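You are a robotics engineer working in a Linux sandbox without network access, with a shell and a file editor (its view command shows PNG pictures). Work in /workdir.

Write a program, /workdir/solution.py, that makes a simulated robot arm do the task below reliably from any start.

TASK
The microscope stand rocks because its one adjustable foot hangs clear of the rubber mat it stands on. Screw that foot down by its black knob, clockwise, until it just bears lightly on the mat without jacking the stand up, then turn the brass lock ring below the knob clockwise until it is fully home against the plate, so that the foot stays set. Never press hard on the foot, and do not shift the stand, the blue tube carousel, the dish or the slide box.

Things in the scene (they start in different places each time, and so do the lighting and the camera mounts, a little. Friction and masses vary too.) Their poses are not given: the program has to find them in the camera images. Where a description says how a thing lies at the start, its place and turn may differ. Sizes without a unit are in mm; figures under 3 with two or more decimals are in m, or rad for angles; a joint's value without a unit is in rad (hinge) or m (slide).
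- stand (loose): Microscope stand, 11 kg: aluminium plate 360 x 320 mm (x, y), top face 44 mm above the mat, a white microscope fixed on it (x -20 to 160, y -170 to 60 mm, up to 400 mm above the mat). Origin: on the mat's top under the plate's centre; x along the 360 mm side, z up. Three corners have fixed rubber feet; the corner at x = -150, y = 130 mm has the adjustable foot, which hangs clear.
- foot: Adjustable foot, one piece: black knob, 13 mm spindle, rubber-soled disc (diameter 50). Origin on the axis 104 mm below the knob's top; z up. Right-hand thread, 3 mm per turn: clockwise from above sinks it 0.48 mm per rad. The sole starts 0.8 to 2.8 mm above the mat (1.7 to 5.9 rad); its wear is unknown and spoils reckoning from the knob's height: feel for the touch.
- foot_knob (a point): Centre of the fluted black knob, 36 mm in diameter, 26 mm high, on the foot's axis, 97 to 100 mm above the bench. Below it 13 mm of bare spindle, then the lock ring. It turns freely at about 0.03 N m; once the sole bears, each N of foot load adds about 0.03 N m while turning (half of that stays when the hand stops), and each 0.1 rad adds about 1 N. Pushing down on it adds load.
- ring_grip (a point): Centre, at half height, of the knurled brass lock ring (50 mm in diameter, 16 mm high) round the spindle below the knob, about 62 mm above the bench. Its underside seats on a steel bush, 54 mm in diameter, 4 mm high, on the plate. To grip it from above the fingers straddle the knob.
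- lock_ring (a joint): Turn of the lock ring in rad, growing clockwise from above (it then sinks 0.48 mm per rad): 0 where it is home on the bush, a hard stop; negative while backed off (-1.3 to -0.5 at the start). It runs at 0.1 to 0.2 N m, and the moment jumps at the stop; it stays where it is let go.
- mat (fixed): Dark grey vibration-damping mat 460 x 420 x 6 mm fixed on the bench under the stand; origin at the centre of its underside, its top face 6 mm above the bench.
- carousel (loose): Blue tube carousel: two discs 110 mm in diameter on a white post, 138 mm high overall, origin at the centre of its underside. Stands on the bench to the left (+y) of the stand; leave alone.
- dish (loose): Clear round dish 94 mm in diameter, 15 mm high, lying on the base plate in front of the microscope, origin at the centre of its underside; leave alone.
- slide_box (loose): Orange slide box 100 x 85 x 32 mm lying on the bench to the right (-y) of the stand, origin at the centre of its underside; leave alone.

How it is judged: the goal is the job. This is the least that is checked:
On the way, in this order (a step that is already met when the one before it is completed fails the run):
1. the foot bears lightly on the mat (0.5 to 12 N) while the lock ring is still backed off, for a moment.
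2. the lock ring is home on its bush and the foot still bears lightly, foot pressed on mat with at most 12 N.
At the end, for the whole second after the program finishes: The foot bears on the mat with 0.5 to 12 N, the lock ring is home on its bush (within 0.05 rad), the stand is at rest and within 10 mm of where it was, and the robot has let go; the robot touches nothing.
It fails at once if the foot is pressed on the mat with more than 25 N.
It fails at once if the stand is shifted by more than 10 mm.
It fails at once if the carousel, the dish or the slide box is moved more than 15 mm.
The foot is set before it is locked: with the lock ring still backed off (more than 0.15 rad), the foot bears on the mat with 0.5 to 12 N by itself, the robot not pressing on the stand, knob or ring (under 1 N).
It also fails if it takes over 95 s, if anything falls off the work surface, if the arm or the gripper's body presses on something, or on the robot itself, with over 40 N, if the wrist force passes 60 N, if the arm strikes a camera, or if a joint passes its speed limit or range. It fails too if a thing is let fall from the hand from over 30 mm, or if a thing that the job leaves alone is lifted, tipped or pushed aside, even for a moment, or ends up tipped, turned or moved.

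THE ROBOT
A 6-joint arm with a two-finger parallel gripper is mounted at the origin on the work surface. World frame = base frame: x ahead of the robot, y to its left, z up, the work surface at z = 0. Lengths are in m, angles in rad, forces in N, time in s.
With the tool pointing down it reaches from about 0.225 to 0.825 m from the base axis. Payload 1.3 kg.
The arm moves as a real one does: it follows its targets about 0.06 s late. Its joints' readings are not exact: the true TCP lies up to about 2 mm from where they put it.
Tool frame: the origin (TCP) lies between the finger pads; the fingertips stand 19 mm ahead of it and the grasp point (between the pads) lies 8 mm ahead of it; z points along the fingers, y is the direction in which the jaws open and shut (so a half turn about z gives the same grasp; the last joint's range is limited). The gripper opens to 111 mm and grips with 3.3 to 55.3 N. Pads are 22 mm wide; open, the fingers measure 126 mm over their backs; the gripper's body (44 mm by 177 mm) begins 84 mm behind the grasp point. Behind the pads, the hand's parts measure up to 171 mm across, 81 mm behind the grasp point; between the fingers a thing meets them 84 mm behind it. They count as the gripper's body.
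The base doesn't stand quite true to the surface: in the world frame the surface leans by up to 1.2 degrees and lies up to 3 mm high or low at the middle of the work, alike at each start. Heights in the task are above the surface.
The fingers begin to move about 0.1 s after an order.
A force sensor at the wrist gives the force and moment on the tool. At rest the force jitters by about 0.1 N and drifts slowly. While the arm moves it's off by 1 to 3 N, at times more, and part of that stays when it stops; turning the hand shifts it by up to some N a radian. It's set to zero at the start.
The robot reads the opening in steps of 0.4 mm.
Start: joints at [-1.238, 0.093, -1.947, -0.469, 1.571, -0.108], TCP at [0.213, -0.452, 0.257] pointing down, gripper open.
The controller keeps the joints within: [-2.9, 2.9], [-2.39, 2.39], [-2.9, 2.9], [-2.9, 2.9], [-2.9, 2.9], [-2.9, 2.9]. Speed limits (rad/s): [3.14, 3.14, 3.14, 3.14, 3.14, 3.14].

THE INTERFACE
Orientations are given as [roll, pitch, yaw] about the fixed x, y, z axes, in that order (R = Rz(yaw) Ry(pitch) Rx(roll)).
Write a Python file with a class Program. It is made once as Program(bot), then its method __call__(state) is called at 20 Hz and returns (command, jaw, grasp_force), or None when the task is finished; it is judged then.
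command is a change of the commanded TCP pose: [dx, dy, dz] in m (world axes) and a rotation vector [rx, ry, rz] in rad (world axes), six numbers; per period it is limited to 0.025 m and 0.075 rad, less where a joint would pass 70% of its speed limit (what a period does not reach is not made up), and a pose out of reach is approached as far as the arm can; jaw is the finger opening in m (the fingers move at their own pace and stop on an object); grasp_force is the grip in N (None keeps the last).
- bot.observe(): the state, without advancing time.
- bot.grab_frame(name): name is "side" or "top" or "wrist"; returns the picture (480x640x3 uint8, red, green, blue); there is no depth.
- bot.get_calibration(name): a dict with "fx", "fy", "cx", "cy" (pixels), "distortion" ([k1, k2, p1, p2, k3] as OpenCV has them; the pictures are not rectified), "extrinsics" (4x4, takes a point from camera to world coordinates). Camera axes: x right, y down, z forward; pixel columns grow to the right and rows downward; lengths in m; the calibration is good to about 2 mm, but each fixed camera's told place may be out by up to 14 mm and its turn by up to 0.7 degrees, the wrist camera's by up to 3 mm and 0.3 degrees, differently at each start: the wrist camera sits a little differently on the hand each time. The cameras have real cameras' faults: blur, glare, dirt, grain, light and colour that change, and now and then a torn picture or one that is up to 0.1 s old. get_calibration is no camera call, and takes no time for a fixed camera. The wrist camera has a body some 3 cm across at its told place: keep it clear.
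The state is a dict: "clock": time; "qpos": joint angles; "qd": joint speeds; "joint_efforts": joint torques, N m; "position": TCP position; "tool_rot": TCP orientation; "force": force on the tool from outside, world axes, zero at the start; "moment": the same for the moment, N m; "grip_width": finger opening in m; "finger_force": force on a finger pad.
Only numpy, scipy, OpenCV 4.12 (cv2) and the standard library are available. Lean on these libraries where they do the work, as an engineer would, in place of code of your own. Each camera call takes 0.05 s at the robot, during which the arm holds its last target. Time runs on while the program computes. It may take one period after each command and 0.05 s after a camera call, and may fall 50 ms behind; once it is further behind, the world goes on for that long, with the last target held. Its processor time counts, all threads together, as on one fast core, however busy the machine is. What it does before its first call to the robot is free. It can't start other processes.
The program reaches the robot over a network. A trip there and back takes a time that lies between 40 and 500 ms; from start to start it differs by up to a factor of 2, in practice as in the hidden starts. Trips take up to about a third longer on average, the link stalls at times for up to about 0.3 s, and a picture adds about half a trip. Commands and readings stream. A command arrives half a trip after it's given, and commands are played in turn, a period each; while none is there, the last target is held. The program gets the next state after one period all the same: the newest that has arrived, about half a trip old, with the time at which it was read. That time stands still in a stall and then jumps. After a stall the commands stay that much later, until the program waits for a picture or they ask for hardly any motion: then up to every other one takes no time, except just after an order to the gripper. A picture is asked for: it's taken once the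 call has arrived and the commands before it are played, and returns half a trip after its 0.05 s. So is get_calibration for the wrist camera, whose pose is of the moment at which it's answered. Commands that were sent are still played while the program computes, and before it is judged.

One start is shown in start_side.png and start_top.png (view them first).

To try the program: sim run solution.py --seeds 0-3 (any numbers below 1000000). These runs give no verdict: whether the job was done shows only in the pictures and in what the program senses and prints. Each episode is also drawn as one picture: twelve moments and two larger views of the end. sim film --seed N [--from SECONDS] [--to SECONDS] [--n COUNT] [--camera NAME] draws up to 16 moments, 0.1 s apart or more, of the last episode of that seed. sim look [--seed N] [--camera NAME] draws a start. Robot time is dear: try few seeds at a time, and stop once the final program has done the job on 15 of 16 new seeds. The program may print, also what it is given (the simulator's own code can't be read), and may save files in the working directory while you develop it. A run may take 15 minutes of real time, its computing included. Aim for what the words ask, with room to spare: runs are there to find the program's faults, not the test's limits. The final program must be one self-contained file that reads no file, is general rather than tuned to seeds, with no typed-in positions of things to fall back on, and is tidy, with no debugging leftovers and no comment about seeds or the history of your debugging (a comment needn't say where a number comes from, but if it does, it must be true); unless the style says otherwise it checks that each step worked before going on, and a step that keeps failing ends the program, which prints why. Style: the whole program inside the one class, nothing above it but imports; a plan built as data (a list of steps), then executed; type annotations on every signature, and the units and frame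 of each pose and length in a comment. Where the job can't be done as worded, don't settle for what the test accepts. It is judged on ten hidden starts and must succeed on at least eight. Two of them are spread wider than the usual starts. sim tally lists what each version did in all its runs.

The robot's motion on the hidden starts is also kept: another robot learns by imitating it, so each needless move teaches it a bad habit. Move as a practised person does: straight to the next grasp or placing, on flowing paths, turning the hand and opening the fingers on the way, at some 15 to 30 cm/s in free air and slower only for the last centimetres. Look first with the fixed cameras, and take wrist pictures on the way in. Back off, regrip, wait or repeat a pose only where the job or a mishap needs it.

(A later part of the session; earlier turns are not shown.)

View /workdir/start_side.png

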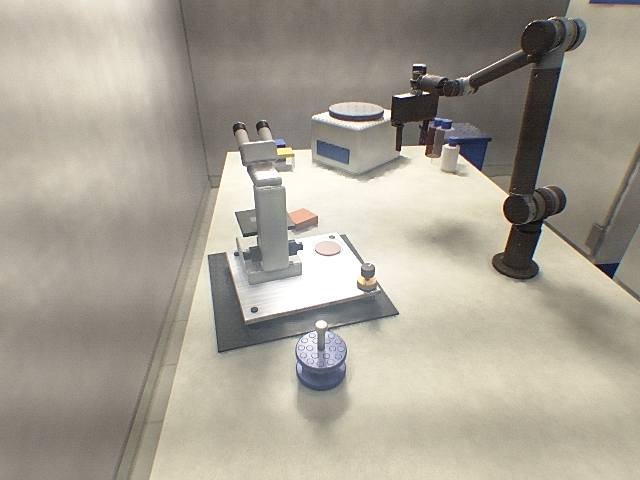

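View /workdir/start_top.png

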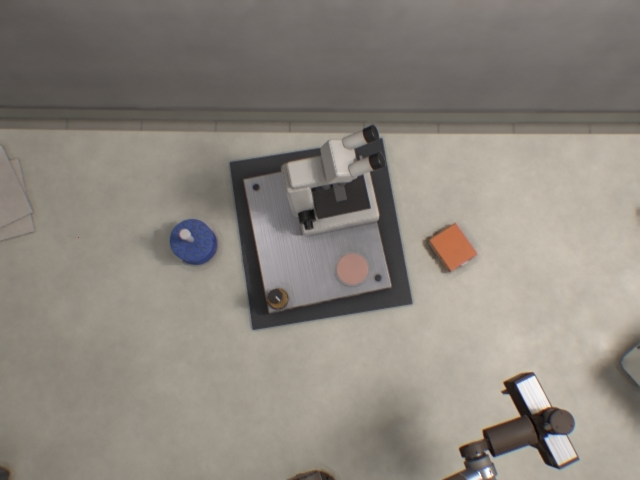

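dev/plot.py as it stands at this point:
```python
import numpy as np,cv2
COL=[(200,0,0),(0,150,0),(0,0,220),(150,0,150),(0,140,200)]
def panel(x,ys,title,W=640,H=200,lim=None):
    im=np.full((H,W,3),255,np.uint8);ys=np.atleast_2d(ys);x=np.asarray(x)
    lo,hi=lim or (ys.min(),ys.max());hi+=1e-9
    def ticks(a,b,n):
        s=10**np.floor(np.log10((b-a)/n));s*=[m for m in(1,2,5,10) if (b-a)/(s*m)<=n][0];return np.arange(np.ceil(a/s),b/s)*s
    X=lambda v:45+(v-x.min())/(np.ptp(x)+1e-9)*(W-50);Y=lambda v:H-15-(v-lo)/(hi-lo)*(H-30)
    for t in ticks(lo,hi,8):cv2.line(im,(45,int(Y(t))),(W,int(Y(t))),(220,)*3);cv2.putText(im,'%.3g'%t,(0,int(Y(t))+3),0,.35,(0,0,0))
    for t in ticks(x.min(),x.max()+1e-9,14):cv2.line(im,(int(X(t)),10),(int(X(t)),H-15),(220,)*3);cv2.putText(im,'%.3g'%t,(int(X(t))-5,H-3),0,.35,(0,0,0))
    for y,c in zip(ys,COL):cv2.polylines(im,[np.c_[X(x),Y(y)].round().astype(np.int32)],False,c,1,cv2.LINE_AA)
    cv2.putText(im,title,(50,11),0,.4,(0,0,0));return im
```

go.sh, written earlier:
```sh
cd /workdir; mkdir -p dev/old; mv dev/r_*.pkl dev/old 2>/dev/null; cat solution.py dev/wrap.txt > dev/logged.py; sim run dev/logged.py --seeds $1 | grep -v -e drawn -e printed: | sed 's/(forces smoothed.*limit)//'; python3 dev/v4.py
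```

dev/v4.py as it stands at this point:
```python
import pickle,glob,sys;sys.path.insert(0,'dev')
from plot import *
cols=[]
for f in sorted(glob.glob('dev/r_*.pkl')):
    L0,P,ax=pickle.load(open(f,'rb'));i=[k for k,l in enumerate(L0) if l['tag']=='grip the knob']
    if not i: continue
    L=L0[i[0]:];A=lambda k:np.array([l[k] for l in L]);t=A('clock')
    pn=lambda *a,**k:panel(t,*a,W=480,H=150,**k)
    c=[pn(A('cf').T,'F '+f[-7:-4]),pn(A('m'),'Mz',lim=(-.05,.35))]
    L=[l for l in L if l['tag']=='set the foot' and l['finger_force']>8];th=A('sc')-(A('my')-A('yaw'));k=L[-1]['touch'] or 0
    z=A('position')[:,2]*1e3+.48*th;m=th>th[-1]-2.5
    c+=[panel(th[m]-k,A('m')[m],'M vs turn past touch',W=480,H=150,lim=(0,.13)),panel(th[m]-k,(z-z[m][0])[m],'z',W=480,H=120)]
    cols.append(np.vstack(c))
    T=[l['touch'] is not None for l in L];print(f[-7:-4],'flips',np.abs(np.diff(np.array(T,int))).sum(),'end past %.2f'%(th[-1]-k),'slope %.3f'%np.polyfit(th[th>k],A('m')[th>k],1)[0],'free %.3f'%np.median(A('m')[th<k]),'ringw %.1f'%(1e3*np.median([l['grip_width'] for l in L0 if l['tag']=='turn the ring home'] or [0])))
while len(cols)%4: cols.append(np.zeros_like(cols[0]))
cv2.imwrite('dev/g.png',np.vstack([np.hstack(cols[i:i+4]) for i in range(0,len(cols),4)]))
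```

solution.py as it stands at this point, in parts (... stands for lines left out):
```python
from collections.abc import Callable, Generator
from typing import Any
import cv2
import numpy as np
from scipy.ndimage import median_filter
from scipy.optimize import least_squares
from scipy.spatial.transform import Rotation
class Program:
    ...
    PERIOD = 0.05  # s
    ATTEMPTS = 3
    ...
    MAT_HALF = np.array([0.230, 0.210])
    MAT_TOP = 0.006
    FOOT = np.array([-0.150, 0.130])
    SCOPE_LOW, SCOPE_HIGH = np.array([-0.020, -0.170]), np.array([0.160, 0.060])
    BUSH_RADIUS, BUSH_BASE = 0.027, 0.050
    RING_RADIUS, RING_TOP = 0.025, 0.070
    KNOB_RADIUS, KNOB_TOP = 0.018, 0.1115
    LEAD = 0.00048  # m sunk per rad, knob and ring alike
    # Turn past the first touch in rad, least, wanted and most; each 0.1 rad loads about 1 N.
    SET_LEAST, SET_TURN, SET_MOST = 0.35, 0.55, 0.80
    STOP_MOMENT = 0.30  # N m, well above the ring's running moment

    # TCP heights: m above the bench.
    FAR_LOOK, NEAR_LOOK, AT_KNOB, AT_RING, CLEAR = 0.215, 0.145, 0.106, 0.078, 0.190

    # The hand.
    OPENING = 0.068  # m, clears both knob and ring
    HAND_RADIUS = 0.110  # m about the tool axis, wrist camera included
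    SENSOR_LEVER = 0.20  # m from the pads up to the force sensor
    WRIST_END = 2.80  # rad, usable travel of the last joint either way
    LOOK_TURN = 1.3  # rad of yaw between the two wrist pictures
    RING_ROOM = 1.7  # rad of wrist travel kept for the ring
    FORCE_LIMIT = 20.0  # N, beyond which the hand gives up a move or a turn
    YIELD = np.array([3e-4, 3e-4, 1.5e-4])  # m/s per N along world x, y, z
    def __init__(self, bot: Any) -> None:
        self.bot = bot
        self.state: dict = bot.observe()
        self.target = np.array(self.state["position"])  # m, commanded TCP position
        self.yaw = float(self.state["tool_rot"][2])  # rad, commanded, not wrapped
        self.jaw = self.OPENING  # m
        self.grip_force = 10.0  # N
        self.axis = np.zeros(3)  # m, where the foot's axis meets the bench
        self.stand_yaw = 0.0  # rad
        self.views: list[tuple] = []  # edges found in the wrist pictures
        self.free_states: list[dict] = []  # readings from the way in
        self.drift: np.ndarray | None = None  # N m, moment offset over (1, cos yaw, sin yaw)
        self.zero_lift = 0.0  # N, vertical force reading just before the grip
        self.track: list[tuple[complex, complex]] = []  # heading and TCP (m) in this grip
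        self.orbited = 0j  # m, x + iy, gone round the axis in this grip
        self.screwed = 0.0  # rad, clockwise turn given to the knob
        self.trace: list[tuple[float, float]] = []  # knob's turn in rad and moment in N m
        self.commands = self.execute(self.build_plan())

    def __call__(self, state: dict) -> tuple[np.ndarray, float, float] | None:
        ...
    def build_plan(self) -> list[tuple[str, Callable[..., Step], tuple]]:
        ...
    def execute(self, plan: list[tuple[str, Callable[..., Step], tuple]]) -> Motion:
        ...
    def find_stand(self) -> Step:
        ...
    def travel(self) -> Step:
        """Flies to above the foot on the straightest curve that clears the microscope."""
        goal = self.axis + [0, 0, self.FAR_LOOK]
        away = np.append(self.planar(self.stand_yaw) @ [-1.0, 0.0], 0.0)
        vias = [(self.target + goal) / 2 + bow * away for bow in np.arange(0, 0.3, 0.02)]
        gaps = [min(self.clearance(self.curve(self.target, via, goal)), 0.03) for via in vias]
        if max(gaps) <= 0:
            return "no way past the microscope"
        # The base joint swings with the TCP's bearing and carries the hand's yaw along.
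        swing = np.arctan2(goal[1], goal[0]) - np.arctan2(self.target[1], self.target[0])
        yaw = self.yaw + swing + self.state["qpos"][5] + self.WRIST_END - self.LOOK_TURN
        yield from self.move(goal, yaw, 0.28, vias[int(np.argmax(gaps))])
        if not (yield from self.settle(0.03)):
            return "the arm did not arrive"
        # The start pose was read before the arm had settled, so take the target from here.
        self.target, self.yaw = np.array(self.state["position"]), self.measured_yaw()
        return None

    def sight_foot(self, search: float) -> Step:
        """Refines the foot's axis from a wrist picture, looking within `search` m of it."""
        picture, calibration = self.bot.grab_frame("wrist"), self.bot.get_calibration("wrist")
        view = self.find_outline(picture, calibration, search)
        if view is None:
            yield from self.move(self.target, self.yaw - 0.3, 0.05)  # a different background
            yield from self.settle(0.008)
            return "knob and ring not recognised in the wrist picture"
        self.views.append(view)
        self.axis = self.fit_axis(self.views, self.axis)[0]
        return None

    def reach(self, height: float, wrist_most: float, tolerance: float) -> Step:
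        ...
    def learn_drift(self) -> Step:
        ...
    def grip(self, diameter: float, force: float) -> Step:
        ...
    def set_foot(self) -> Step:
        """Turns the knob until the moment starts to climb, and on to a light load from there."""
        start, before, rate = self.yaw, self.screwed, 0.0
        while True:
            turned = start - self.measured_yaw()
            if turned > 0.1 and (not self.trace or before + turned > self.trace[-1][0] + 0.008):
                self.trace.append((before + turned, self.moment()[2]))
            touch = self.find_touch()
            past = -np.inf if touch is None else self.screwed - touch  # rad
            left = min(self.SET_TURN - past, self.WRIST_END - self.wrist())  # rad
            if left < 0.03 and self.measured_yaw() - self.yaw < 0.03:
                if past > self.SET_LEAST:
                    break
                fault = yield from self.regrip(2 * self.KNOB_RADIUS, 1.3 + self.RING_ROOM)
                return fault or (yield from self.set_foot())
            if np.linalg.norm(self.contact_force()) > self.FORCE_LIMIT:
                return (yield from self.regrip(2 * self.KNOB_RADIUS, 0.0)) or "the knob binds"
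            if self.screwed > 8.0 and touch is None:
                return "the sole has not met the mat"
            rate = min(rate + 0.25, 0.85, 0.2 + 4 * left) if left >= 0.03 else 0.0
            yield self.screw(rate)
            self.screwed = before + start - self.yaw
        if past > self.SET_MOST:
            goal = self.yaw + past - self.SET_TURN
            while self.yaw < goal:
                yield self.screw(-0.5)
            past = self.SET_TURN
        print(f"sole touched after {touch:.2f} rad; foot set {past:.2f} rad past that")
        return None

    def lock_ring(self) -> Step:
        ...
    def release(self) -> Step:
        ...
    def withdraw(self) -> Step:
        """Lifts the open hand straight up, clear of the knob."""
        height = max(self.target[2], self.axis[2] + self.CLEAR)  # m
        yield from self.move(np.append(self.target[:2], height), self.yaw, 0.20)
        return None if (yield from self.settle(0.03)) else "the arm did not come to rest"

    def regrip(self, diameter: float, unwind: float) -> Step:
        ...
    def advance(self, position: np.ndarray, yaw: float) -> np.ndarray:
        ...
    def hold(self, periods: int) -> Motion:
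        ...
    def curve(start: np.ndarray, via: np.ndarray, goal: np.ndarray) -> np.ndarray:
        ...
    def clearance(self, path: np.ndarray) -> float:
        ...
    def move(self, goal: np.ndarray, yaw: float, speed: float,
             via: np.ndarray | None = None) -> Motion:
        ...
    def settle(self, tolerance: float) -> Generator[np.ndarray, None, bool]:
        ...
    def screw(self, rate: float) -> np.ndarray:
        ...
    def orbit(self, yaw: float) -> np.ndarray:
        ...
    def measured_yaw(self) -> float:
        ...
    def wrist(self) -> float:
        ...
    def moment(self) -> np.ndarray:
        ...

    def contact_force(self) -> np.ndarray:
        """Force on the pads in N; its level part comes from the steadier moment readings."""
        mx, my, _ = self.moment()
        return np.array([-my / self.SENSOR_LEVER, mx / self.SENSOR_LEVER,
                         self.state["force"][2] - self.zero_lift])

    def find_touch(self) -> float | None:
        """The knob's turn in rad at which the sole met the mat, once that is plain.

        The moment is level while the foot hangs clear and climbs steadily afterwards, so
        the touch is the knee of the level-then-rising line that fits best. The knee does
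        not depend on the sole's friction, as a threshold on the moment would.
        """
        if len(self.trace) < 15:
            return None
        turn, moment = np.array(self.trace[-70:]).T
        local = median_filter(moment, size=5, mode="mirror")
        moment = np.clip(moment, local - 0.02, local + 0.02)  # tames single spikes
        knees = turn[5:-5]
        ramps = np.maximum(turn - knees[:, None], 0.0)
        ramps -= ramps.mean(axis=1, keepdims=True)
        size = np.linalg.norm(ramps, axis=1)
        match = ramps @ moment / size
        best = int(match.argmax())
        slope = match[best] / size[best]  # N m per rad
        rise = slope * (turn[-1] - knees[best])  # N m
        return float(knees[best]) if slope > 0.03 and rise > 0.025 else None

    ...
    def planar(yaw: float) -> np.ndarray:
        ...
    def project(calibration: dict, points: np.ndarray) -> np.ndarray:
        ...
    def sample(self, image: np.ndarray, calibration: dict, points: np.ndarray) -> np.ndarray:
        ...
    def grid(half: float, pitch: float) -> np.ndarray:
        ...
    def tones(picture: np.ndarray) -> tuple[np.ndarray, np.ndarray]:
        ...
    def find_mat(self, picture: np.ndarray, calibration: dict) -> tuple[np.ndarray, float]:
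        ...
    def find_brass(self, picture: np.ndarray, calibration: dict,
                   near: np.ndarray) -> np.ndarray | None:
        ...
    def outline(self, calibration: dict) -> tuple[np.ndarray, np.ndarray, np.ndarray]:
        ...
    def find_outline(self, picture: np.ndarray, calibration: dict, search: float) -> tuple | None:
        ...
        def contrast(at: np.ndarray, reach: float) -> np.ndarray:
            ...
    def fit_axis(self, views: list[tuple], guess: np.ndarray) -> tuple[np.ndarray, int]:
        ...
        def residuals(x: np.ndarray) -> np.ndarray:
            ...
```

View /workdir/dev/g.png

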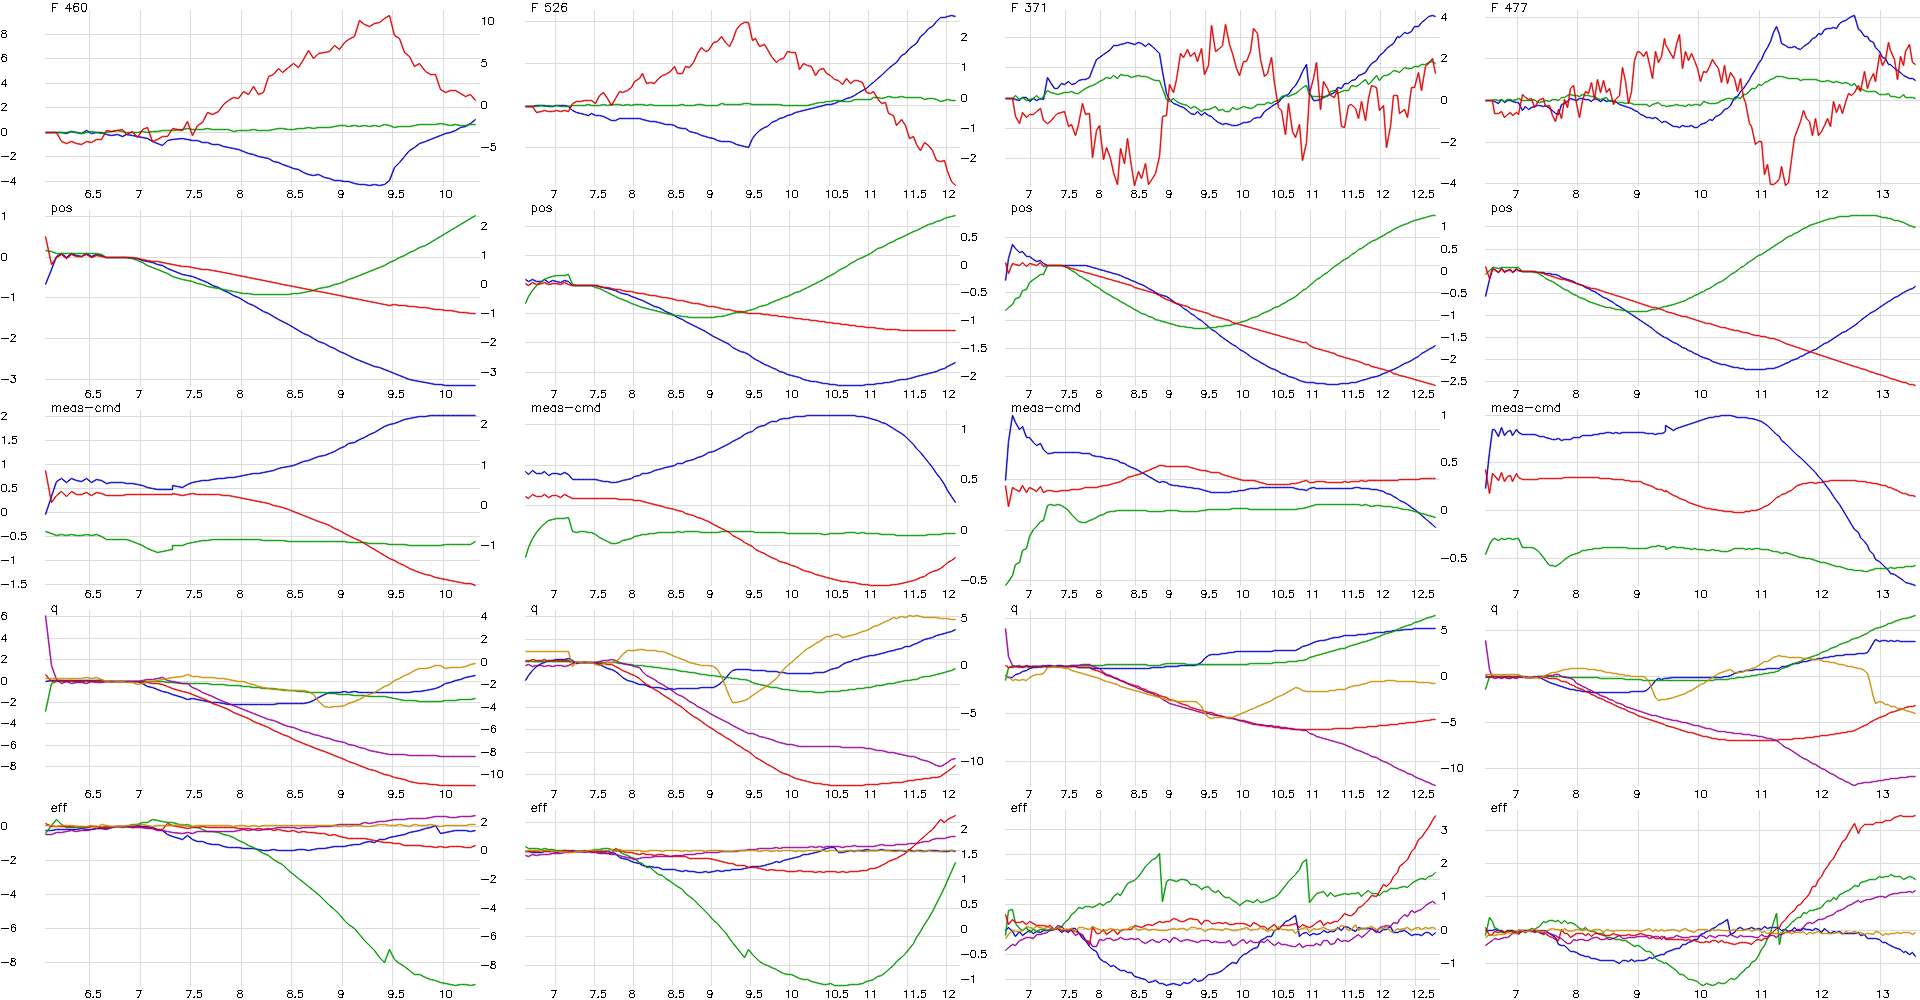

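```bash
cd /workdir; cat > dev/v10.py <<'E'
import pickle,glob,sys;sys.path.insert(0,'dev');sys.path.insert(0,'.')
from plot import *
from solution import Program
from scipy.spatial.transform import Rotation as R
np.set_printoptions(precision=2,suppress=True)
cols=[]
for f in sorted(glob.glob('dev/r_*.pkl'))[:4]:
    L0,P,ax=pickle.load(open(f,'rb'));i=[k for k,l in enumerate(L0) if l['tag']=='set the foot'][0];j=[k for k,l in enumerate(L0) if l['tag']!='travel to the foot'][0]
    off=np.array([.21335,-.4521,.2573])-np.array([0.2141,-0.4477,0.2475])
    true=L0[j-1]['p']+off; d=true-L0[j]['p']; print('resync error',d*1e3)
    L=L0[j-8:i];A=lambda k:np.array([l[k] for l in L]);t=A('clock');p=A('p');p[:8]+=off;p[8:]+=d
    rp=A('tool_rot')[:,:2].copy();rp[:,0]=np.sin(rp[:,0])
    cols.append(np.hstack([panel(t,(A('position')-p).T*1e3,'err',W=900,H=260,lim=(-3,3)),panel(t,rp.T*1e3,'tilt',W=900,H=260,lim=(-15,15))]))
cv2.imwrite('dev/g.png',np.vstack(cols))
E
python3 dev/v10.py
```

View /workdir/dev/g.png

```text
resync error [ 0.6  -0.33  0.25]
resync error [ 0.8  -0.28  0.19]
resync error [0.7  0.26 0.25]
resync error [ 0.78 -0.16  0.25]
```

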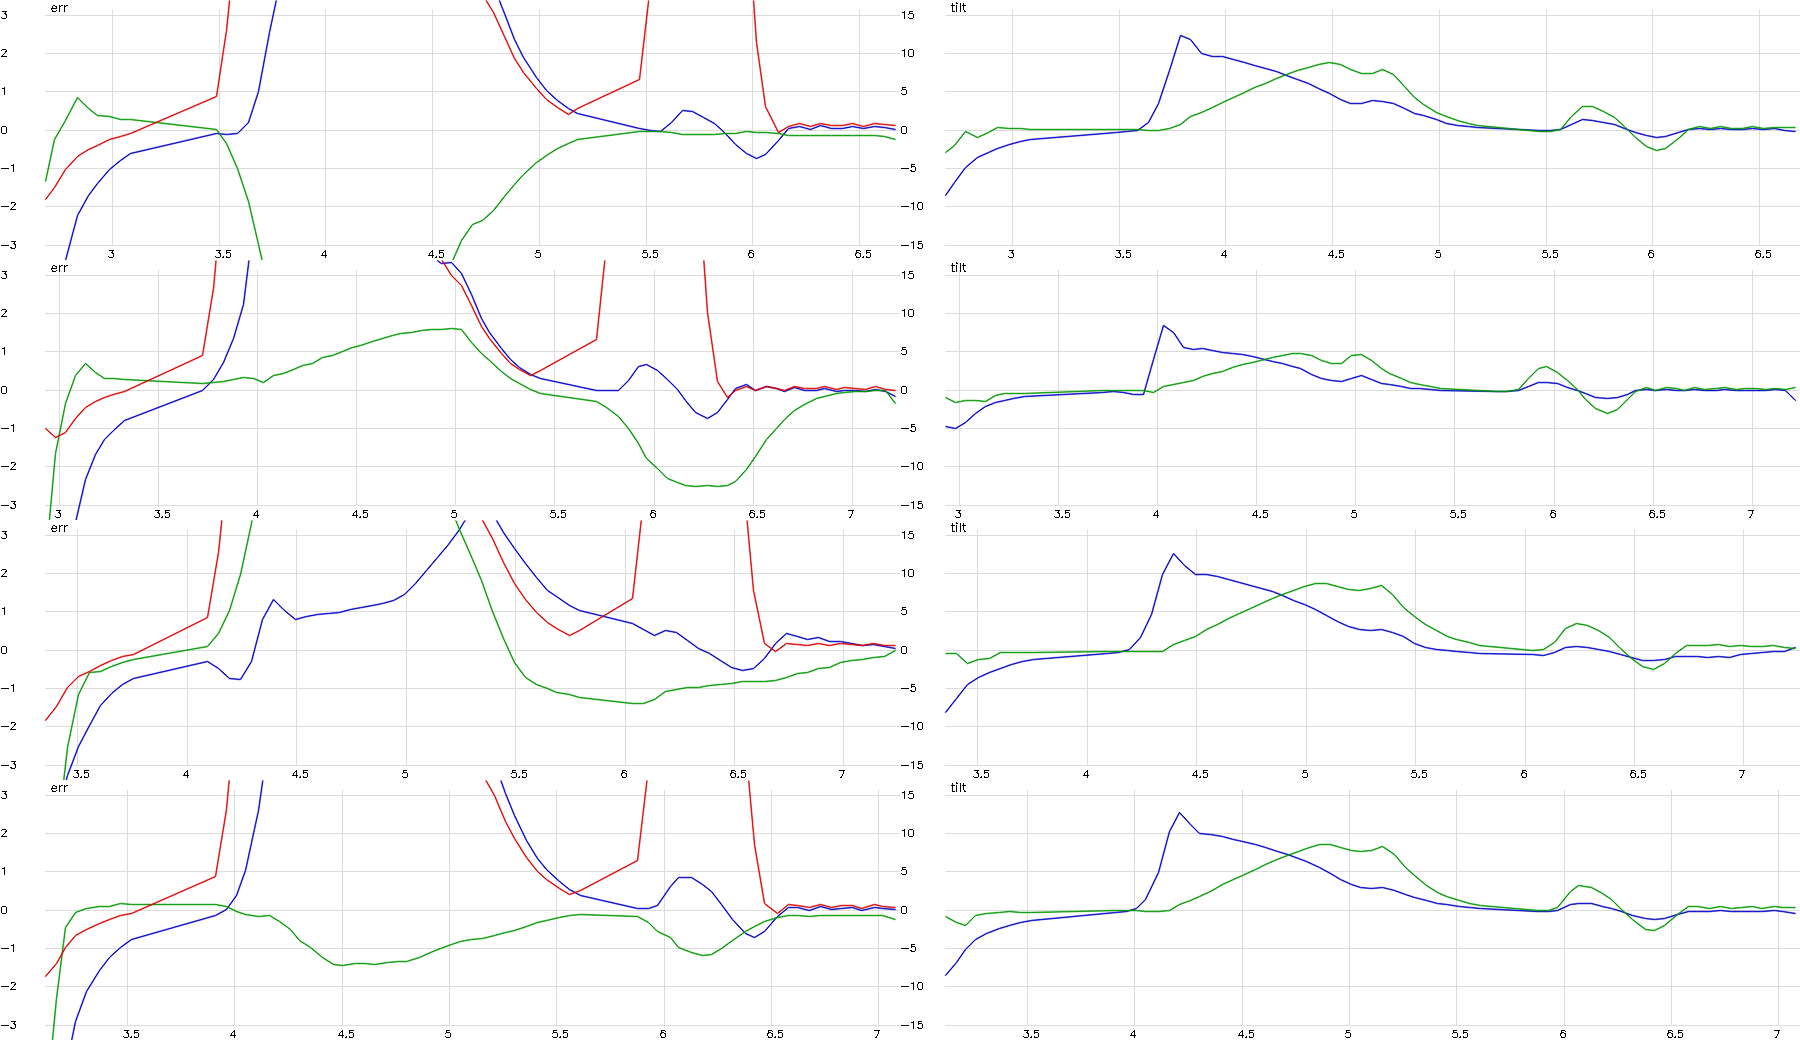

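```bash
cd /workdir; python3 - <<'E'
s=open('solution.py').read()
def cut(a,b,new):
    global s
    i=s.index(a);j=s.index(b,i);s=s[:i]+new+s[j:]
def rep(a,b):
    global s
    assert s.count(a)==1,a; s=s.replace(a,b)
cut("        if not (yield from self.settle(0.03)):","    def sight_foot",'''        return None if (yield from self.settle(0.03)) else "the arm did not arrive"

''')
rep('''        picture, calibration = self.bot.grab_frame("wrist"), self.bot.get_calibration("wrist")
''','''        calibration, picture = self.bot.get_calibration("wrist"), self.bot.grab_frame("wrist")
''')
rep('''            yield from self.settle(0.008)
''','''            yield from self.settle(0.03)
''')
rep('''        self.views.append(view)
''','''        if not self.views:  # the start pose was read on a swaying arm; now it is truly at rest
            self.state = self.bot.observe()
            self.target, self.yaw = np.array(self.state["position"]), self.measured_yaw()
        self.views.append(view)
''')
rep('''            if turned > 0.1 and (not self.trace or before + turned > self.trace[-1][0] + 0.008):
                self.trace.append((before + turned, self.moment()[2]))
''','''            if turned > 0.1 and (not self.trace or before + turned > self.trace[-1][0] + 0.008):
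                self.trace.append((before + turned, self.moment()[2], self.press()))
''')
rep('''list[tuple[float, float]] = []  # knob's turn in rad and moment in N m''','''list[tuple[float, float, float]] = []  # knob's turn rad, moment N m, press N''')
rep('''    def find_touch(''','''    def press(self) -> float:
        """Force in N with which the hand bears on the foot's corner, side forces included."""
        force = self.contact_force()
        outward = self.planar(self.stand_yaw) @ self.FOOT / np.linalg.norm(self.FOOT)
        return float(force[2] - force[:2] @ outward * self.AT_KNOB / np.linalg.norm(self.FOOT))

    def find_touch(''')
rep('''        turn, moment = np.array(self.trace[-70:]).T
''','''        turn, moment, press = np.array(self.trace[-70:]).T
        turn = turn + self.TURN_PER_PRESS * median_filter(press, size=3, mode="nearest")
''')
rep('''    STOP_MOMENT =''','''    TURN_PER_PRESS = 0.02  # rad of the knob that load the foot as much as 1 N of pressing
    STOP_MOMENT =''')
rep('''        size = np.linalg.norm(ramps, axis=1)
''','''        size = np.linalg.norm(ramps, axis=1) + 1e-6
''')
rep("at which the sole met the mat, once that is plain.","at which the unpressed sole meets the mat, once that is plain.")
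open('solution.py','w').write(s)
w=open('dev/wrap.txt').read()
w=w.replace("""s.im=s.b.grab_frame(n); return s.im""","""
        s.im=s.b.grab_frame(n)
        if n=='wrist': s.pics.append((n,s.im,s.c))
        return s.im""").replace("c=s.b.get_calibration(n); s.pics.append((n,s.im,c)); return c","""s.c=c=s.b.get_calibration(n)
        if n!='wrist': s.pics.append((n,s.im,c))
        return c""").replace("sc=s.screwed","press=s.press() if s.drift is not None else 0,sc=s.screwed")
open('dev/wrap.txt','w').write(w)
v=open('dev/v4.py').read()
v=v.replace("z=A('position')[:,2]*1e3+.48*th;","z=A('position')[:,2]*1e3+.48*th+.011*A('press');th0=th;th=th+.02*A('press');").replace("%(th[-1]-k)","%(th0[-1]-k),'e %.2f'%(np.linalg.norm(L[0]['position'][:2]-L[-1]['axis'][:2])*1e3),'maxF %.1f'%np.linalg.norm(A('cf'),axis=1).max()")
open('dev/v4.py','w').write(v)
E
bash dev/go.sh 10-17
```

View /workdir/dev/g.png

```text
seed 10: ran (18.23 s, 0.21 s of it while the program computed)
  peaks : {'wrist_N': 6.24, 'joint_speed': 0.75}
    sole touched after 2.49 rad; foot set 0.60 rad past that
    ring home after 1.14 rad, at 0.75 N m
    The foot is set and locked.
    0.0 3.5 3.7 5.5 5.5 6.8 6.8 7.3 11.2 11.5 12.2 12.6 15.0 15.3 16.9 standyaw -0.21
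    [559.3  45.3   0. ] | [560.9  38.8  -4.9] | [563.9  41.3  -4.3] | [563.3  40.8  -4.3] | [563.5  40.8  -4.3]
seed 11: ran (19.97 s, 0.22 s of it while the program computed)
  peaks : {'wrist_N': 7.22, 'joint_speed': 0.68}
    sole touched after 4.21 rad; foot set 0.61 rad past that
    ring home after 0.94 rad, at 0.73 N m
    The foot is set and locked.
    0.0 3.3 3.6 5.4 5.4 6.4 6.4 6.9 12.8 13.1 14.5 14.9 16.8 17.1 18.6 standyaw -0.10
    [491.4  58.    0. ] | [513.6  57.1  -3. ] | [512.5  59.8  -4.9] | [511.9  60.   -4.9] | [512.3  60.   -4.9]
seed 12: ran (16.25 s, 0.24 s of it while the program computed)
  peaks : {'wrist_N': 4.81, 'joint_speed': 0.58}
    sole touched after 1.85 rad; foot set 0.64 rad past that
    ring home after 0.65 rad, at 0.80 N m
    The foot is set and locked.
    0.0 3.5 3.9 5.6 5.6 6.6 6.6 7.1 10.2 10.5 11.2 11.6 13.0 13.3 14.9 standyaw -0.05
    [478.  126.7   0. ] | [474.4 117.4  -2.2] | [475.6 117.5  -2.7] | [475.3 116.5  -2.7] | [475.5 116.7  -2.7]
seed 13: ran (18.17 s, 0.12 s of it while the program computed)
  peaks : {'wrist_N': 4.16, 'joint_speed': 0.74}
    sole touched after 2.96 rad; foot set 0.55 rad past that
    ring home after 0.60 rad, at 0.70 N m
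    The foot is set and locked.
    0.0 4.0 4.2 5.9 5.9 7.1 7.1 7.6 12.0 12.4 13.1 13.5 14.9 15.2 16.8 standyaw 0.00
    [564. 247.   0.] | [548.7 238.7  -4.3] | [547.6 239.1  -3.7] | [547.1 238.2  -3.7] | [547.1 238.2  -3.7]
seed 14: ran (17.28 s, 0.22 s of it while the program computed)
  peaks : {'wrist_N': 4.14, 'joint_speed': 0.69}
    sole touched after 1.80 rad; foot set 0.55 rad past that
    ring home after 0.93 rad, at 0.74 N m
    The foot is set and locked.
    0.0 2.9 3.2 4.9 4.9 6.2 6.2 6.7 10.7 11.0 11.7 12.1 14.1 14.4 15.9 standyaw 0.31
    [420.2 -96.7   0. ] | [ 423.  -109.    -2.8] | [ 423.9 -107.    -2.4] | [ 423.2 -107.3   -2.4] | [ 423.5 -107.4   -2.4]
seed 15: ran (18.07 s, 0.22 s of it while the program computed)
  peaks : {'wrist_N': 5.91, 'joint_speed': 0.67}
    sole touched after 2.26 rad; foot set 0.68 rad past that
    ring home after 0.99 rad, at 0.87 N m
    The foot is set and locked.
    0.0 4.0 4.2 6.1 6.1 7.5 7.5 8.0 11.7 12.0 12.8 13.2 15.3 15.6 16.7 standyaw -0.31
    [507.5 261.    0. ] | [507.7 254.1  -2.1] | [510.3 256.3  -1.4] | [510.3 256.2  -1.4] | [510.5 256.1  -1.4]
seed 16: ran (19.57 s, 0.23 s of it while the program computed)
  peaks : {'wrist_N': 9.69, 'joint_speed': 0.59}
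    sole touched after 3.83 rad; foot set 0.70 rad past that
    ring home after 0.92 rad, at 0.77 N m
    The foot is set and locked.
    0.0 3.5 3.7 5.5 5.5 6.5 6.5 7.0 12.5 12.8 14.1 14.5 16.4 16.7 18.2 standyaw -0.05
    [481.  110.7   0. ] | [491.2 126.2  -0.9] | [491.8 128.3  -2. ] | [490.9 128.2  -2. ] | [491.1 128.1  -2. ]
seed 17: ran (20.16 s, 0.23 s of it while the program computed)
  peaks : {'wrist_N': 11.41, 'joint_speed': 0.49}
    sole touched after 4.06 rad; foot set 0.66 rad past that
    ring home after 0.93 rad, at 0.79 N m
    The foot is set and locked.
    0.0 3.5 3.8 5.5 5.5 6.6 6.6 7.1 12.9 13.2 14.6 15.0 17.0 17.3 18.8 standyaw -0.05
    [482.  126.7   0. ] | [501.1 116.4   0.6] | [5.013e+02 1.148e+02 4.000e-01] | [5.011e+02 1.148e+02 4.000e-01] | [5.013e+02 1.147e+02 4.000e-01]
8 run
478 flips 1 end past 0.59 e 0.59 maxF 2.5 slope 0.053 free 0.037 ringw 49.4
559 flips 3 end past 0.55 e 0.57 maxF 3.9 slope 0.052 free 0.039 ringw 49.4
564 flips 3 end past 0.52 e 0.91 maxF 5.5 slope 0.077 free 0.047 ringw 49.4
491 flips 1 end past 0.58 e 0.96 maxF 4.4 slope 0.049 free 0.042 ringw 49.4
420 flips 3 end past 0.99 e 0.70 maxF 3.6 slope -0.090 free 0.036 ringw 49.4
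507 flips 1 end past 0.67 e 0.10 maxF 4.3 slope 0.048 free 0.041 ringw 49.4
481 flips 1 end past 0.65 e 1.25 maxF 10.5 slope 0.061 free 0.043 ringw 49.4
482 flips 1 end past 0.58 e 0.97 maxF 4.6 slope 0.110 free 0.042 ringw 49.4
```

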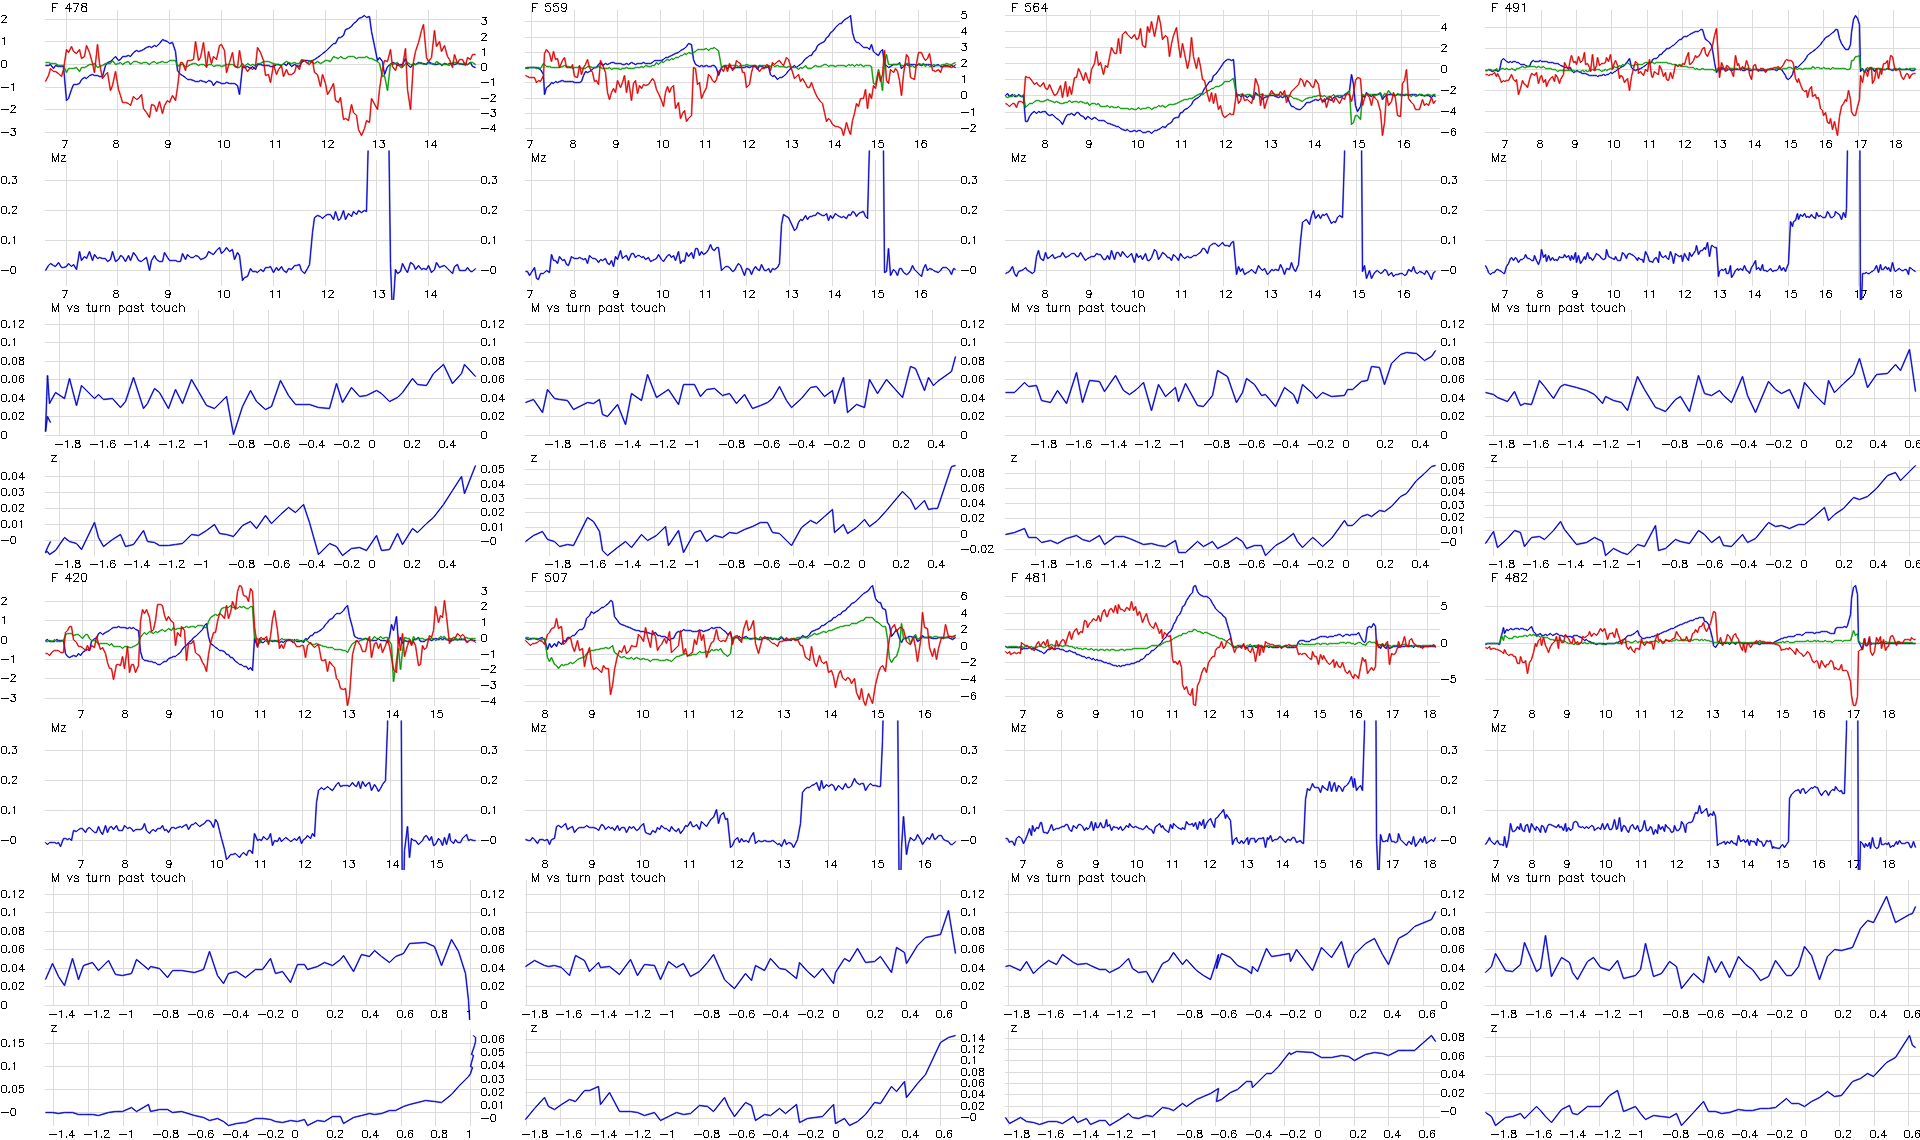

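```bash
cd /workdir; cat > dev/v11.py <<'E'
import pickle,glob,sys,numpy as np
np.set_printoptions(precision=4,suppress=True)
AX=[];AY=[];T=[];M=[];Z=[]
for f in sorted(glob.glob('dev/r_*.pkl')):
    L0,P,ax=pickle.load(open(f,'rb'));L=[l for l in L0 if l['tag']=='set the foot' and l['finger_force']>8 and l['qd'][5]>.15];A=lambda k:np.array([l[k] for l in L])
    th=A('sc')-(A('my')-A('yaw'));k=[l['touch'] for l in L0 if l['touch']][-1];m=(th>.15)&(th<k-.2);F=A('cf');r=L[-1]['axis'][:2]-A('position')[:,:2]
    X=np.c_[r[:,0]*F[:,1]-r[:,1]*F[:,0],np.linalg.norm(F[:,:2],axis=1),abs(F[:,2]),F,th][m];y=A('m')[m];X=X-X.mean(0);y0=y.mean();y=y-y0;AX.append(X);AY.append(y)
    print(f[-7:-4],y.std().round(4),'trend',np.polyfit(th[m],y,1)[0].round(4),'ac',np.corrcoef(y[1:],y[:-1])[0,1].round(2),'rms mean10',np.convolve(y,np.ones(10)/10,'valid').std().round(4))
    T+=list(th+.02*A('press')-k);M+=list(A('m')-y0)
X=np.vstack(AX);y=np.concatenate(AY);c=np.linalg.lstsq(X,y)[0];print(c,y.std()*np.sqrt(np.diag(np.linalg.inv(X.T@X))))
T=np.array(T);M=np.array(M)
for a in np.arange(-.6,.8,.1):print(round(a,1),M[(T>=a)&(T<a+.1)].mean().round(4))
E
python3 dev/v11.py
cat > dev/mc.py <<'E'
import numpy as np
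from scipy.ndimage import median_filter
rng=np.random.default_rng(0)
def knee(tr,smin,N):
    turn,moment=np.array(tr[-N:]).T
    local=median_filter(moment,size=5,mode='mirror');moment=np.clip(moment,local-.02,local+.02)
    knees=turn[5:-3];r=np.maximum(turn-knees[:,None],0);r-=r.mean(1,keepdims=True);w=(r*r).sum(1);c=r@moment
    s=np.maximum(c/w,smin);g=2*s*c-s*s*w;b=g.argmax();return knees[b],s[b]*(turn[-1]-knees[b]),g[b]
def ep(sl,smin,thr,slow,sus,N,SET):
    t0=rng.uniform(1.7,5);ph=rng.uniform(0,6.3);cmd=[0]*4;tr=[];rate=0;slowed=0
    for n in range(600):
        th=cmd[-4];d=max(th-t0,0);M=sl*d*min(1,.6+.5*d)+.0095*rng.normal()+.004*np.sin(1.5*th+ph)+(rng.random()<.01)*.04*rng.normal()
        if th>.1 and(not tr or th>tr[-1][0]+.008):tr.append((th,M))
        k,rise,g=knee(tr,smin,N) if len(tr)>=15 else(0,0,0)
        sure=rise>thr and g>(.035)**2;past=cmd[-1]-k if sure else -9;left=SET-past
        if left<.03 and cmd[-1]-th<.03:return cmd[-1]-t0,past,n/20-t0/.85,slowed
        s=g>sus**2;slowed+=s and d==0
        rate=min(max(min(rate+.25,slow if s else .85),rate-.25),.2+4*left) if left>=.03 else 0;cmd.append(cmd[-1]+rate/20)
for cfg in[(.03,.025,.85,1,70,.55),(.05,.025,.85,1,70,.55),(.05,.025,.4,.018,100,.5),(.05,.02,.4,.018,100,.5),(.05,.02,.4,.022,100,.5),(.06,.02,.4,.022,100,.45)]:
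    print(cfg)
    for sl in(.04,.08,.3):
        R=np.array([ep(sl,*cfg) for _ in range(150)]);print('  ',sl,np.percentile(R[:,0],[0,2,50,98,100]).round(2),'past max %.2f time %.2f slowed %.1f'%(R[:,1].max(),R[:,2].mean(),R[:,3].mean()))
E
python3 dev/mc.py
```

```text
478 0.0118 trend -0.0052 ac -0.04 rms mean10 0.0033
559 0.0105 trend 0.005 ac 0.26 rms mean10 0.0047
564 0.0096 trend -0.0009 ac -0.09 rms mean10 0.0021
491 0.0107 trend 0.0011 ac -0.05 rms mean10 0.0028
420 0.0079 trend 0.0001 ac -0.11 rms mean10 0.0016
507 0.0082 trend -0.0037 ac 0.06 rms mean10 0.0031
481 0.0092 trend 0.0003 ac 0.11 rms mean10 0.0029
482 0.0105 trend -0.0012 ac -0.1 rms mean10 0.0032
[ 0.3051  0.0007  0.      0.0002 -0.0018  0.     -0.0003] [0.9196 0.0013 0.0006 0.0011 0.0023 0.0007 0.0008]
-0.6 0.0017
-0.5 -0.0033
-0.4 0.0018
-0.3 -0.0002
-0.2 0.0036
-0.1 -0.0018
-0.0 0.0059
0.1 0.0118
0.2 0.0175
0.3 0.0252
0.4 0.0258
0.5 0.0355
0.6 0.0402
0.7 0.0284
(0.03, 0.025, 0.85, 1, 70, 0.55)
   0.04 [0.37 0.54 0.81 1.06 1.08] past max 1.02 time 1.18 slowed 0.0
   0.08 [0.29 0.38 0.62 0.82 0.93] past max 1.06 time 0.95 slowed 0.0
   0.3 [0.27 0.47 0.56 0.63 0.66] past max 0.58 time 0.97 slowed 0.0
(0.05, 0.025, 0.85, 1, 70, 0.55)
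   0.04 [0.48 0.54 0.79 0.99 1.05] past max 0.85 time 1.14 slowed 0.0
   0.08 [-0.47  0.38  0.61  0.81  0.85] past max 0.68 time 0.94 slowed 0.0
   0.3 [-0.86  0.47  0.56  0.64  0.65] past max 0.68 time 0.94 slowed 0.0
(0.05, 0.025, 0.4, 0.018, 100, 0.5)
   0.04 [0.36 0.52 0.71 0.9  0.96] past max 0.64 time 1.42 slowed 6.0
   0.08 [0.12 0.36 0.55 0.73 0.8 ] past max 0.66 time 1.20 slowed 6.4
   0.3 [0.18 0.34 0.51 0.59 0.61] past max 0.56 time 1.27 slowed 6.4
(0.05, 0.02, 0.4, 0.018, 100, 0.5)
   0.04 [-1.32  0.37  0.67  0.89  0.93] past max 0.61 time 1.27 slowed 4.9
   0.08 [0.19 0.25 0.5  0.76 0.79] past max 0.65 time 1.13 slowed 5.9
   0.3 [-2.93  0.37  0.51  0.58  0.59] past max 0.52 time 1.24 slowed 5.5
(0.05, 0.02, 0.4, 0.022, 100, 0.5)
   0.04 [-1.98  0.36  0.65  0.9   1.01] past max 0.72 time 1.14 slowed 3.4
   0.08 [-1.56  0.23  0.52  0.73  0.75] past max 0.72 time 0.98 slowed 3.1
   0.3 [0.14 0.24 0.52 0.58 0.6 ] past max 0.55 time 1.16 slowed 2.5
(0.06, 0.02, 0.4, 0.022, 100, 0.45)
   0.04 [-0.22  0.38  0.64  0.89  0.95] past max 0.60 time 1.13 slowed 2.6
   0.08 [-2.24  0.23  0.48  0.65  0.72] past max 0.59 time 0.89 slowed 2.9
   0.3 [0.19 0.26 0.45 0.52 0.57] past max 0.51 time 0.99 slowed 2.2
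```

```bash
cd /workdir; sed -i '/^for cfg/,$d; s/def ep(sl,smin,thr,slow,sus,N,SET)/def ep(sl,smin,thr,slow,sus,N,SET,G)/; s/g>(.035)\*\*2/g>G**2/' dev/mc.py; cat >> dev/mc.py <<'E'
from multiprocessing import Pool
def job(cfg):
    o=str(cfg)
    for sl in(.04,.07,.3):
        R=np.array([ep(sl,*cfg) for _ in range(600)]);o+='\n  %s %s '%(sl,np.percentile(R[:,0],[0,.5,2,50,98,100]).round(2))+'past max %.2f time %.2f slowed %.1f'%(R[:,1].max(),R[:,2].mean(),R[:,3].mean())
    return o
for o in Pool(4).map(job,[(.045,.025,.4,.024,100,.52,.055),(.045,.025,.4,.024,100,.52,.065),(.045,.028,.4,.028,100,.52,.06),(.045,.022,.35,.024,100,.52,.06)]):print(o)
E
OMP_NUM_THREADS=1 python3 dev/mc.py
```

```text
(0.045, 0.025, 0.4, 0.024, 100, 0.52, 0.055)
  0.04 [0.44 0.47 0.52 0.74 0.97 1.11] past max 0.80 time 1.32 slowed 2.3
  0.07 [0.16 0.33 0.38 0.58 0.79 0.9 ] past max 0.75 time 1.10 slowed 2.3
  0.3 [0.17 0.2  0.43 0.54 0.6  0.64] past max 0.63 time 1.21 slowed 2.1
(0.045, 0.025, 0.4, 0.024, 100, 0.52, 0.065)
  0.04 [0.37 0.52 0.56 0.76 0.99 1.09] past max 0.75 time 1.37 slowed 2.1
  0.07 [0.34 0.39 0.43 0.59 0.8  0.87] past max 0.79 time 1.15 slowed 2.4
  0.3 [0.19 0.21 0.43 0.53 0.6  0.63] past max 0.70 time 1.21 slowed 2.3
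(0.045, 0.028, 0.4, 0.028, 100, 0.52, 0.06)
  0.04 [0.46 0.49 0.56 0.79 1.01 1.09] past max 0.79 time 1.35 slowed 0.9
  0.07 [0.35 0.39 0.44 0.6  0.78 0.86] past max 0.76 time 1.08 slowed 1.1
  0.3 [0.19 0.34 0.43 0.53 0.6  0.63] past max 0.76 time 1.17 slowed 1.1
(0.045, 0.022, 0.35, 0.024, 100, 0.52, 0.06)
  0.04 [0.41 0.46 0.51 0.75 0.96 1.04] past max 0.76 time 1.37 slowed 2.4
  0.07 [0.33 0.36 0.4  0.57 0.77 0.82] past max 0.72 time 1.13 slowed 2.1
  0.3 [0.15 0.19 0.42 0.53 0.61 0.64] past max 0.67 time 1.30 slowed 2.1
```

```bash
cd /workdir; cat > dev/v12.py <<'E'
import pickle,glob,sys,numpy as np;sys.path.insert(0,'.')
from solution import Program
np.set_printoptions(precision=3,suppress=True,linewidth=200)
for f in sorted(glob.glob('dev/r_*.pkl'))[3:7]:
    L,P,ax=pickle.load(open(f,'rb'));i=[k for k,l in enumerate(L) if l['m']>.3][0];L=L[i-2:i+14];A=lambda k:np.array([l[k] for l in L])
    print('m',A('m'));print('my',L[2]['my']-A('my'));print('cmd',L[2]['my']-A('yaw'));print('w',A('grip_width')*1e3)
s=Program.__new__(Program);st=np.array([.214,-.448,.2475])
for yaw in(-.9,-.65,-.4):
  for cx in(.5,.56,.65):
    o=[]
    for cy in(-.26,-.18,-.1,0,.2):
        s.stand_yaw=yaw;s.axis=np.r_[np.array([cx,cy])+s.planar(yaw)@s.FOOT,0];g=s.axis+[0,0,.215];away=np.append(s.planar(yaw)@[-1.,0],0)
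        gaps=[min(s.clearance(s.curve(st,(st+g)/2+b*away,g)),.03) for b in np.arange(0,.3,.02)];o.append('%.3f(%d)'%(max(gaps),np.argmax(gaps)))
    print(yaw,cx,o)
E
python3 dev/v12.py; sim film --seed 2 --from 0 --to 7 --n 12 --camera top
```

```text
m [ 0.176  0.208  0.633  0.697  0.793  0.726  0.77   0.763  0.809 -0.212 -0.011 -0.012 -0.008 -0.009 -0.011 -0.005]
my [-0.044 -0.017  0.     0.025  0.046  0.061  0.068  0.071  0.072  0.11   0.111  0.103  0.113  0.112  0.112  0.109]
cmd [0.055 0.083 0.083 0.083 0.083 0.083 0.083 0.083 0.083 0.083 0.083 0.083 0.083 0.083 0.083 0.083]
w [49.408 49.408 49.408 49.408 49.408 49.408 49.408 49.408 49.408 51.338 55.97  63.69  66.392 67.55  67.936 67.936]
m [ 0.186  0.2    0.379  0.762  0.862  0.735  0.844  0.809  0.853 -0.336 -0.034  0.048 -0.057  0.007  0.001 -0.001]
my [-0.051 -0.023  0.     0.018  0.039  0.053  0.063  0.07   0.073  0.118  0.116  0.102  0.118  0.115  0.115  0.111]
cmd [0.066 0.093 0.093 0.093 0.093 0.093 0.093 0.093 0.093 0.093 0.093 0.093 0.093 0.093 0.093 0.093]
w [49.408 49.408 49.408 49.408 49.408 49.408 49.408 49.408 49.408 50.566 55.97  62.918 66.006 67.55  67.936 67.936]
m [ 0.18   0.181  0.333  0.721  0.773  0.874  0.848  0.839  0.923 -0.306 -0.022  0.08  -0.045 -0.011  0.012 -0.   ]
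my [-0.051 -0.024  0.     0.018  0.042  0.051  0.06   0.065  0.066  0.111  0.107  0.087  0.102  0.096  0.093  0.091]
cmd [0.054 0.081 0.081 0.081 0.081 0.081 0.081 0.081 0.081 0.081 0.081 0.081 0.081 0.081 0.081 0.081]
w [49.408 49.408 49.408 49.408 49.408 49.408 49.408 49.408 49.408 50.566 55.97  62.918 66.006 67.55  67.936 67.936]
m [ 0.184  0.168  0.372  0.756  0.746  0.769  0.708  0.724  0.755  0.011 -0.154  0.019 -0.003 -0.002 -0.001 -0.003]
my [-0.05  -0.023  0.     0.017  0.038  0.05   0.057  0.058  0.06   0.087  0.094  0.076  0.087  0.086  0.085  0.084]
cmd [0.043 0.071 0.071 0.071 0.071 0.071 0.071 0.071 0.071 0.071 0.071 0.071 0.071 0.071 0.071 0.071]
w [49.408 49.408 49.408 49.408 49.408 49.408 49.408 49.408 49.408 52.11  58.286 64.462 66.778 67.55  67.936 67.936]
-0.9 0.5 ['0.030(14)', '0.024(14)', '0.011(14)', '-0.007(14)', '-0.044(14)']
-0.9 0.56 ['0.030(7)', '0.030(10)', '0.030(13)', '0.022(14)', '-0.021(14)']
-0.9 0.65 ['0.030(4)', '0.030(6)', '0.030(8)', '0.030(11)', '0.009(14)']
-0.65 0.5 ['0.030(5)', '0.030(7)', '0.030(9)', '0.030(11)', '0.003(11)']
-0.65 0.56 ['0.030(3)', '0.030(4)', '0.030(6)', '0.030(8)', '0.025(11)']
-0.65 0.65 ['0.030(1)', '0.030(2)', '0.030(4)', '0.030(6)', '0.030(10)']
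-0.4 0.5 ['0.030(1)', '0.030(3)', '0.030(4)', '0.030(5)', '0.025(6)']
-0.4 0.56 ['0.030(0)', '0.030(1)', '0.030(2)', '0.030(4)', '0.030(7)']
-0.4 0.65 ['0.030(0)', '0.030(0)', '0.030(0)', '0.030(2)', '0.030(5)']
picture: /workdir/pics/part_0_2.png
```

View /workdir/pics/part_0_2.png

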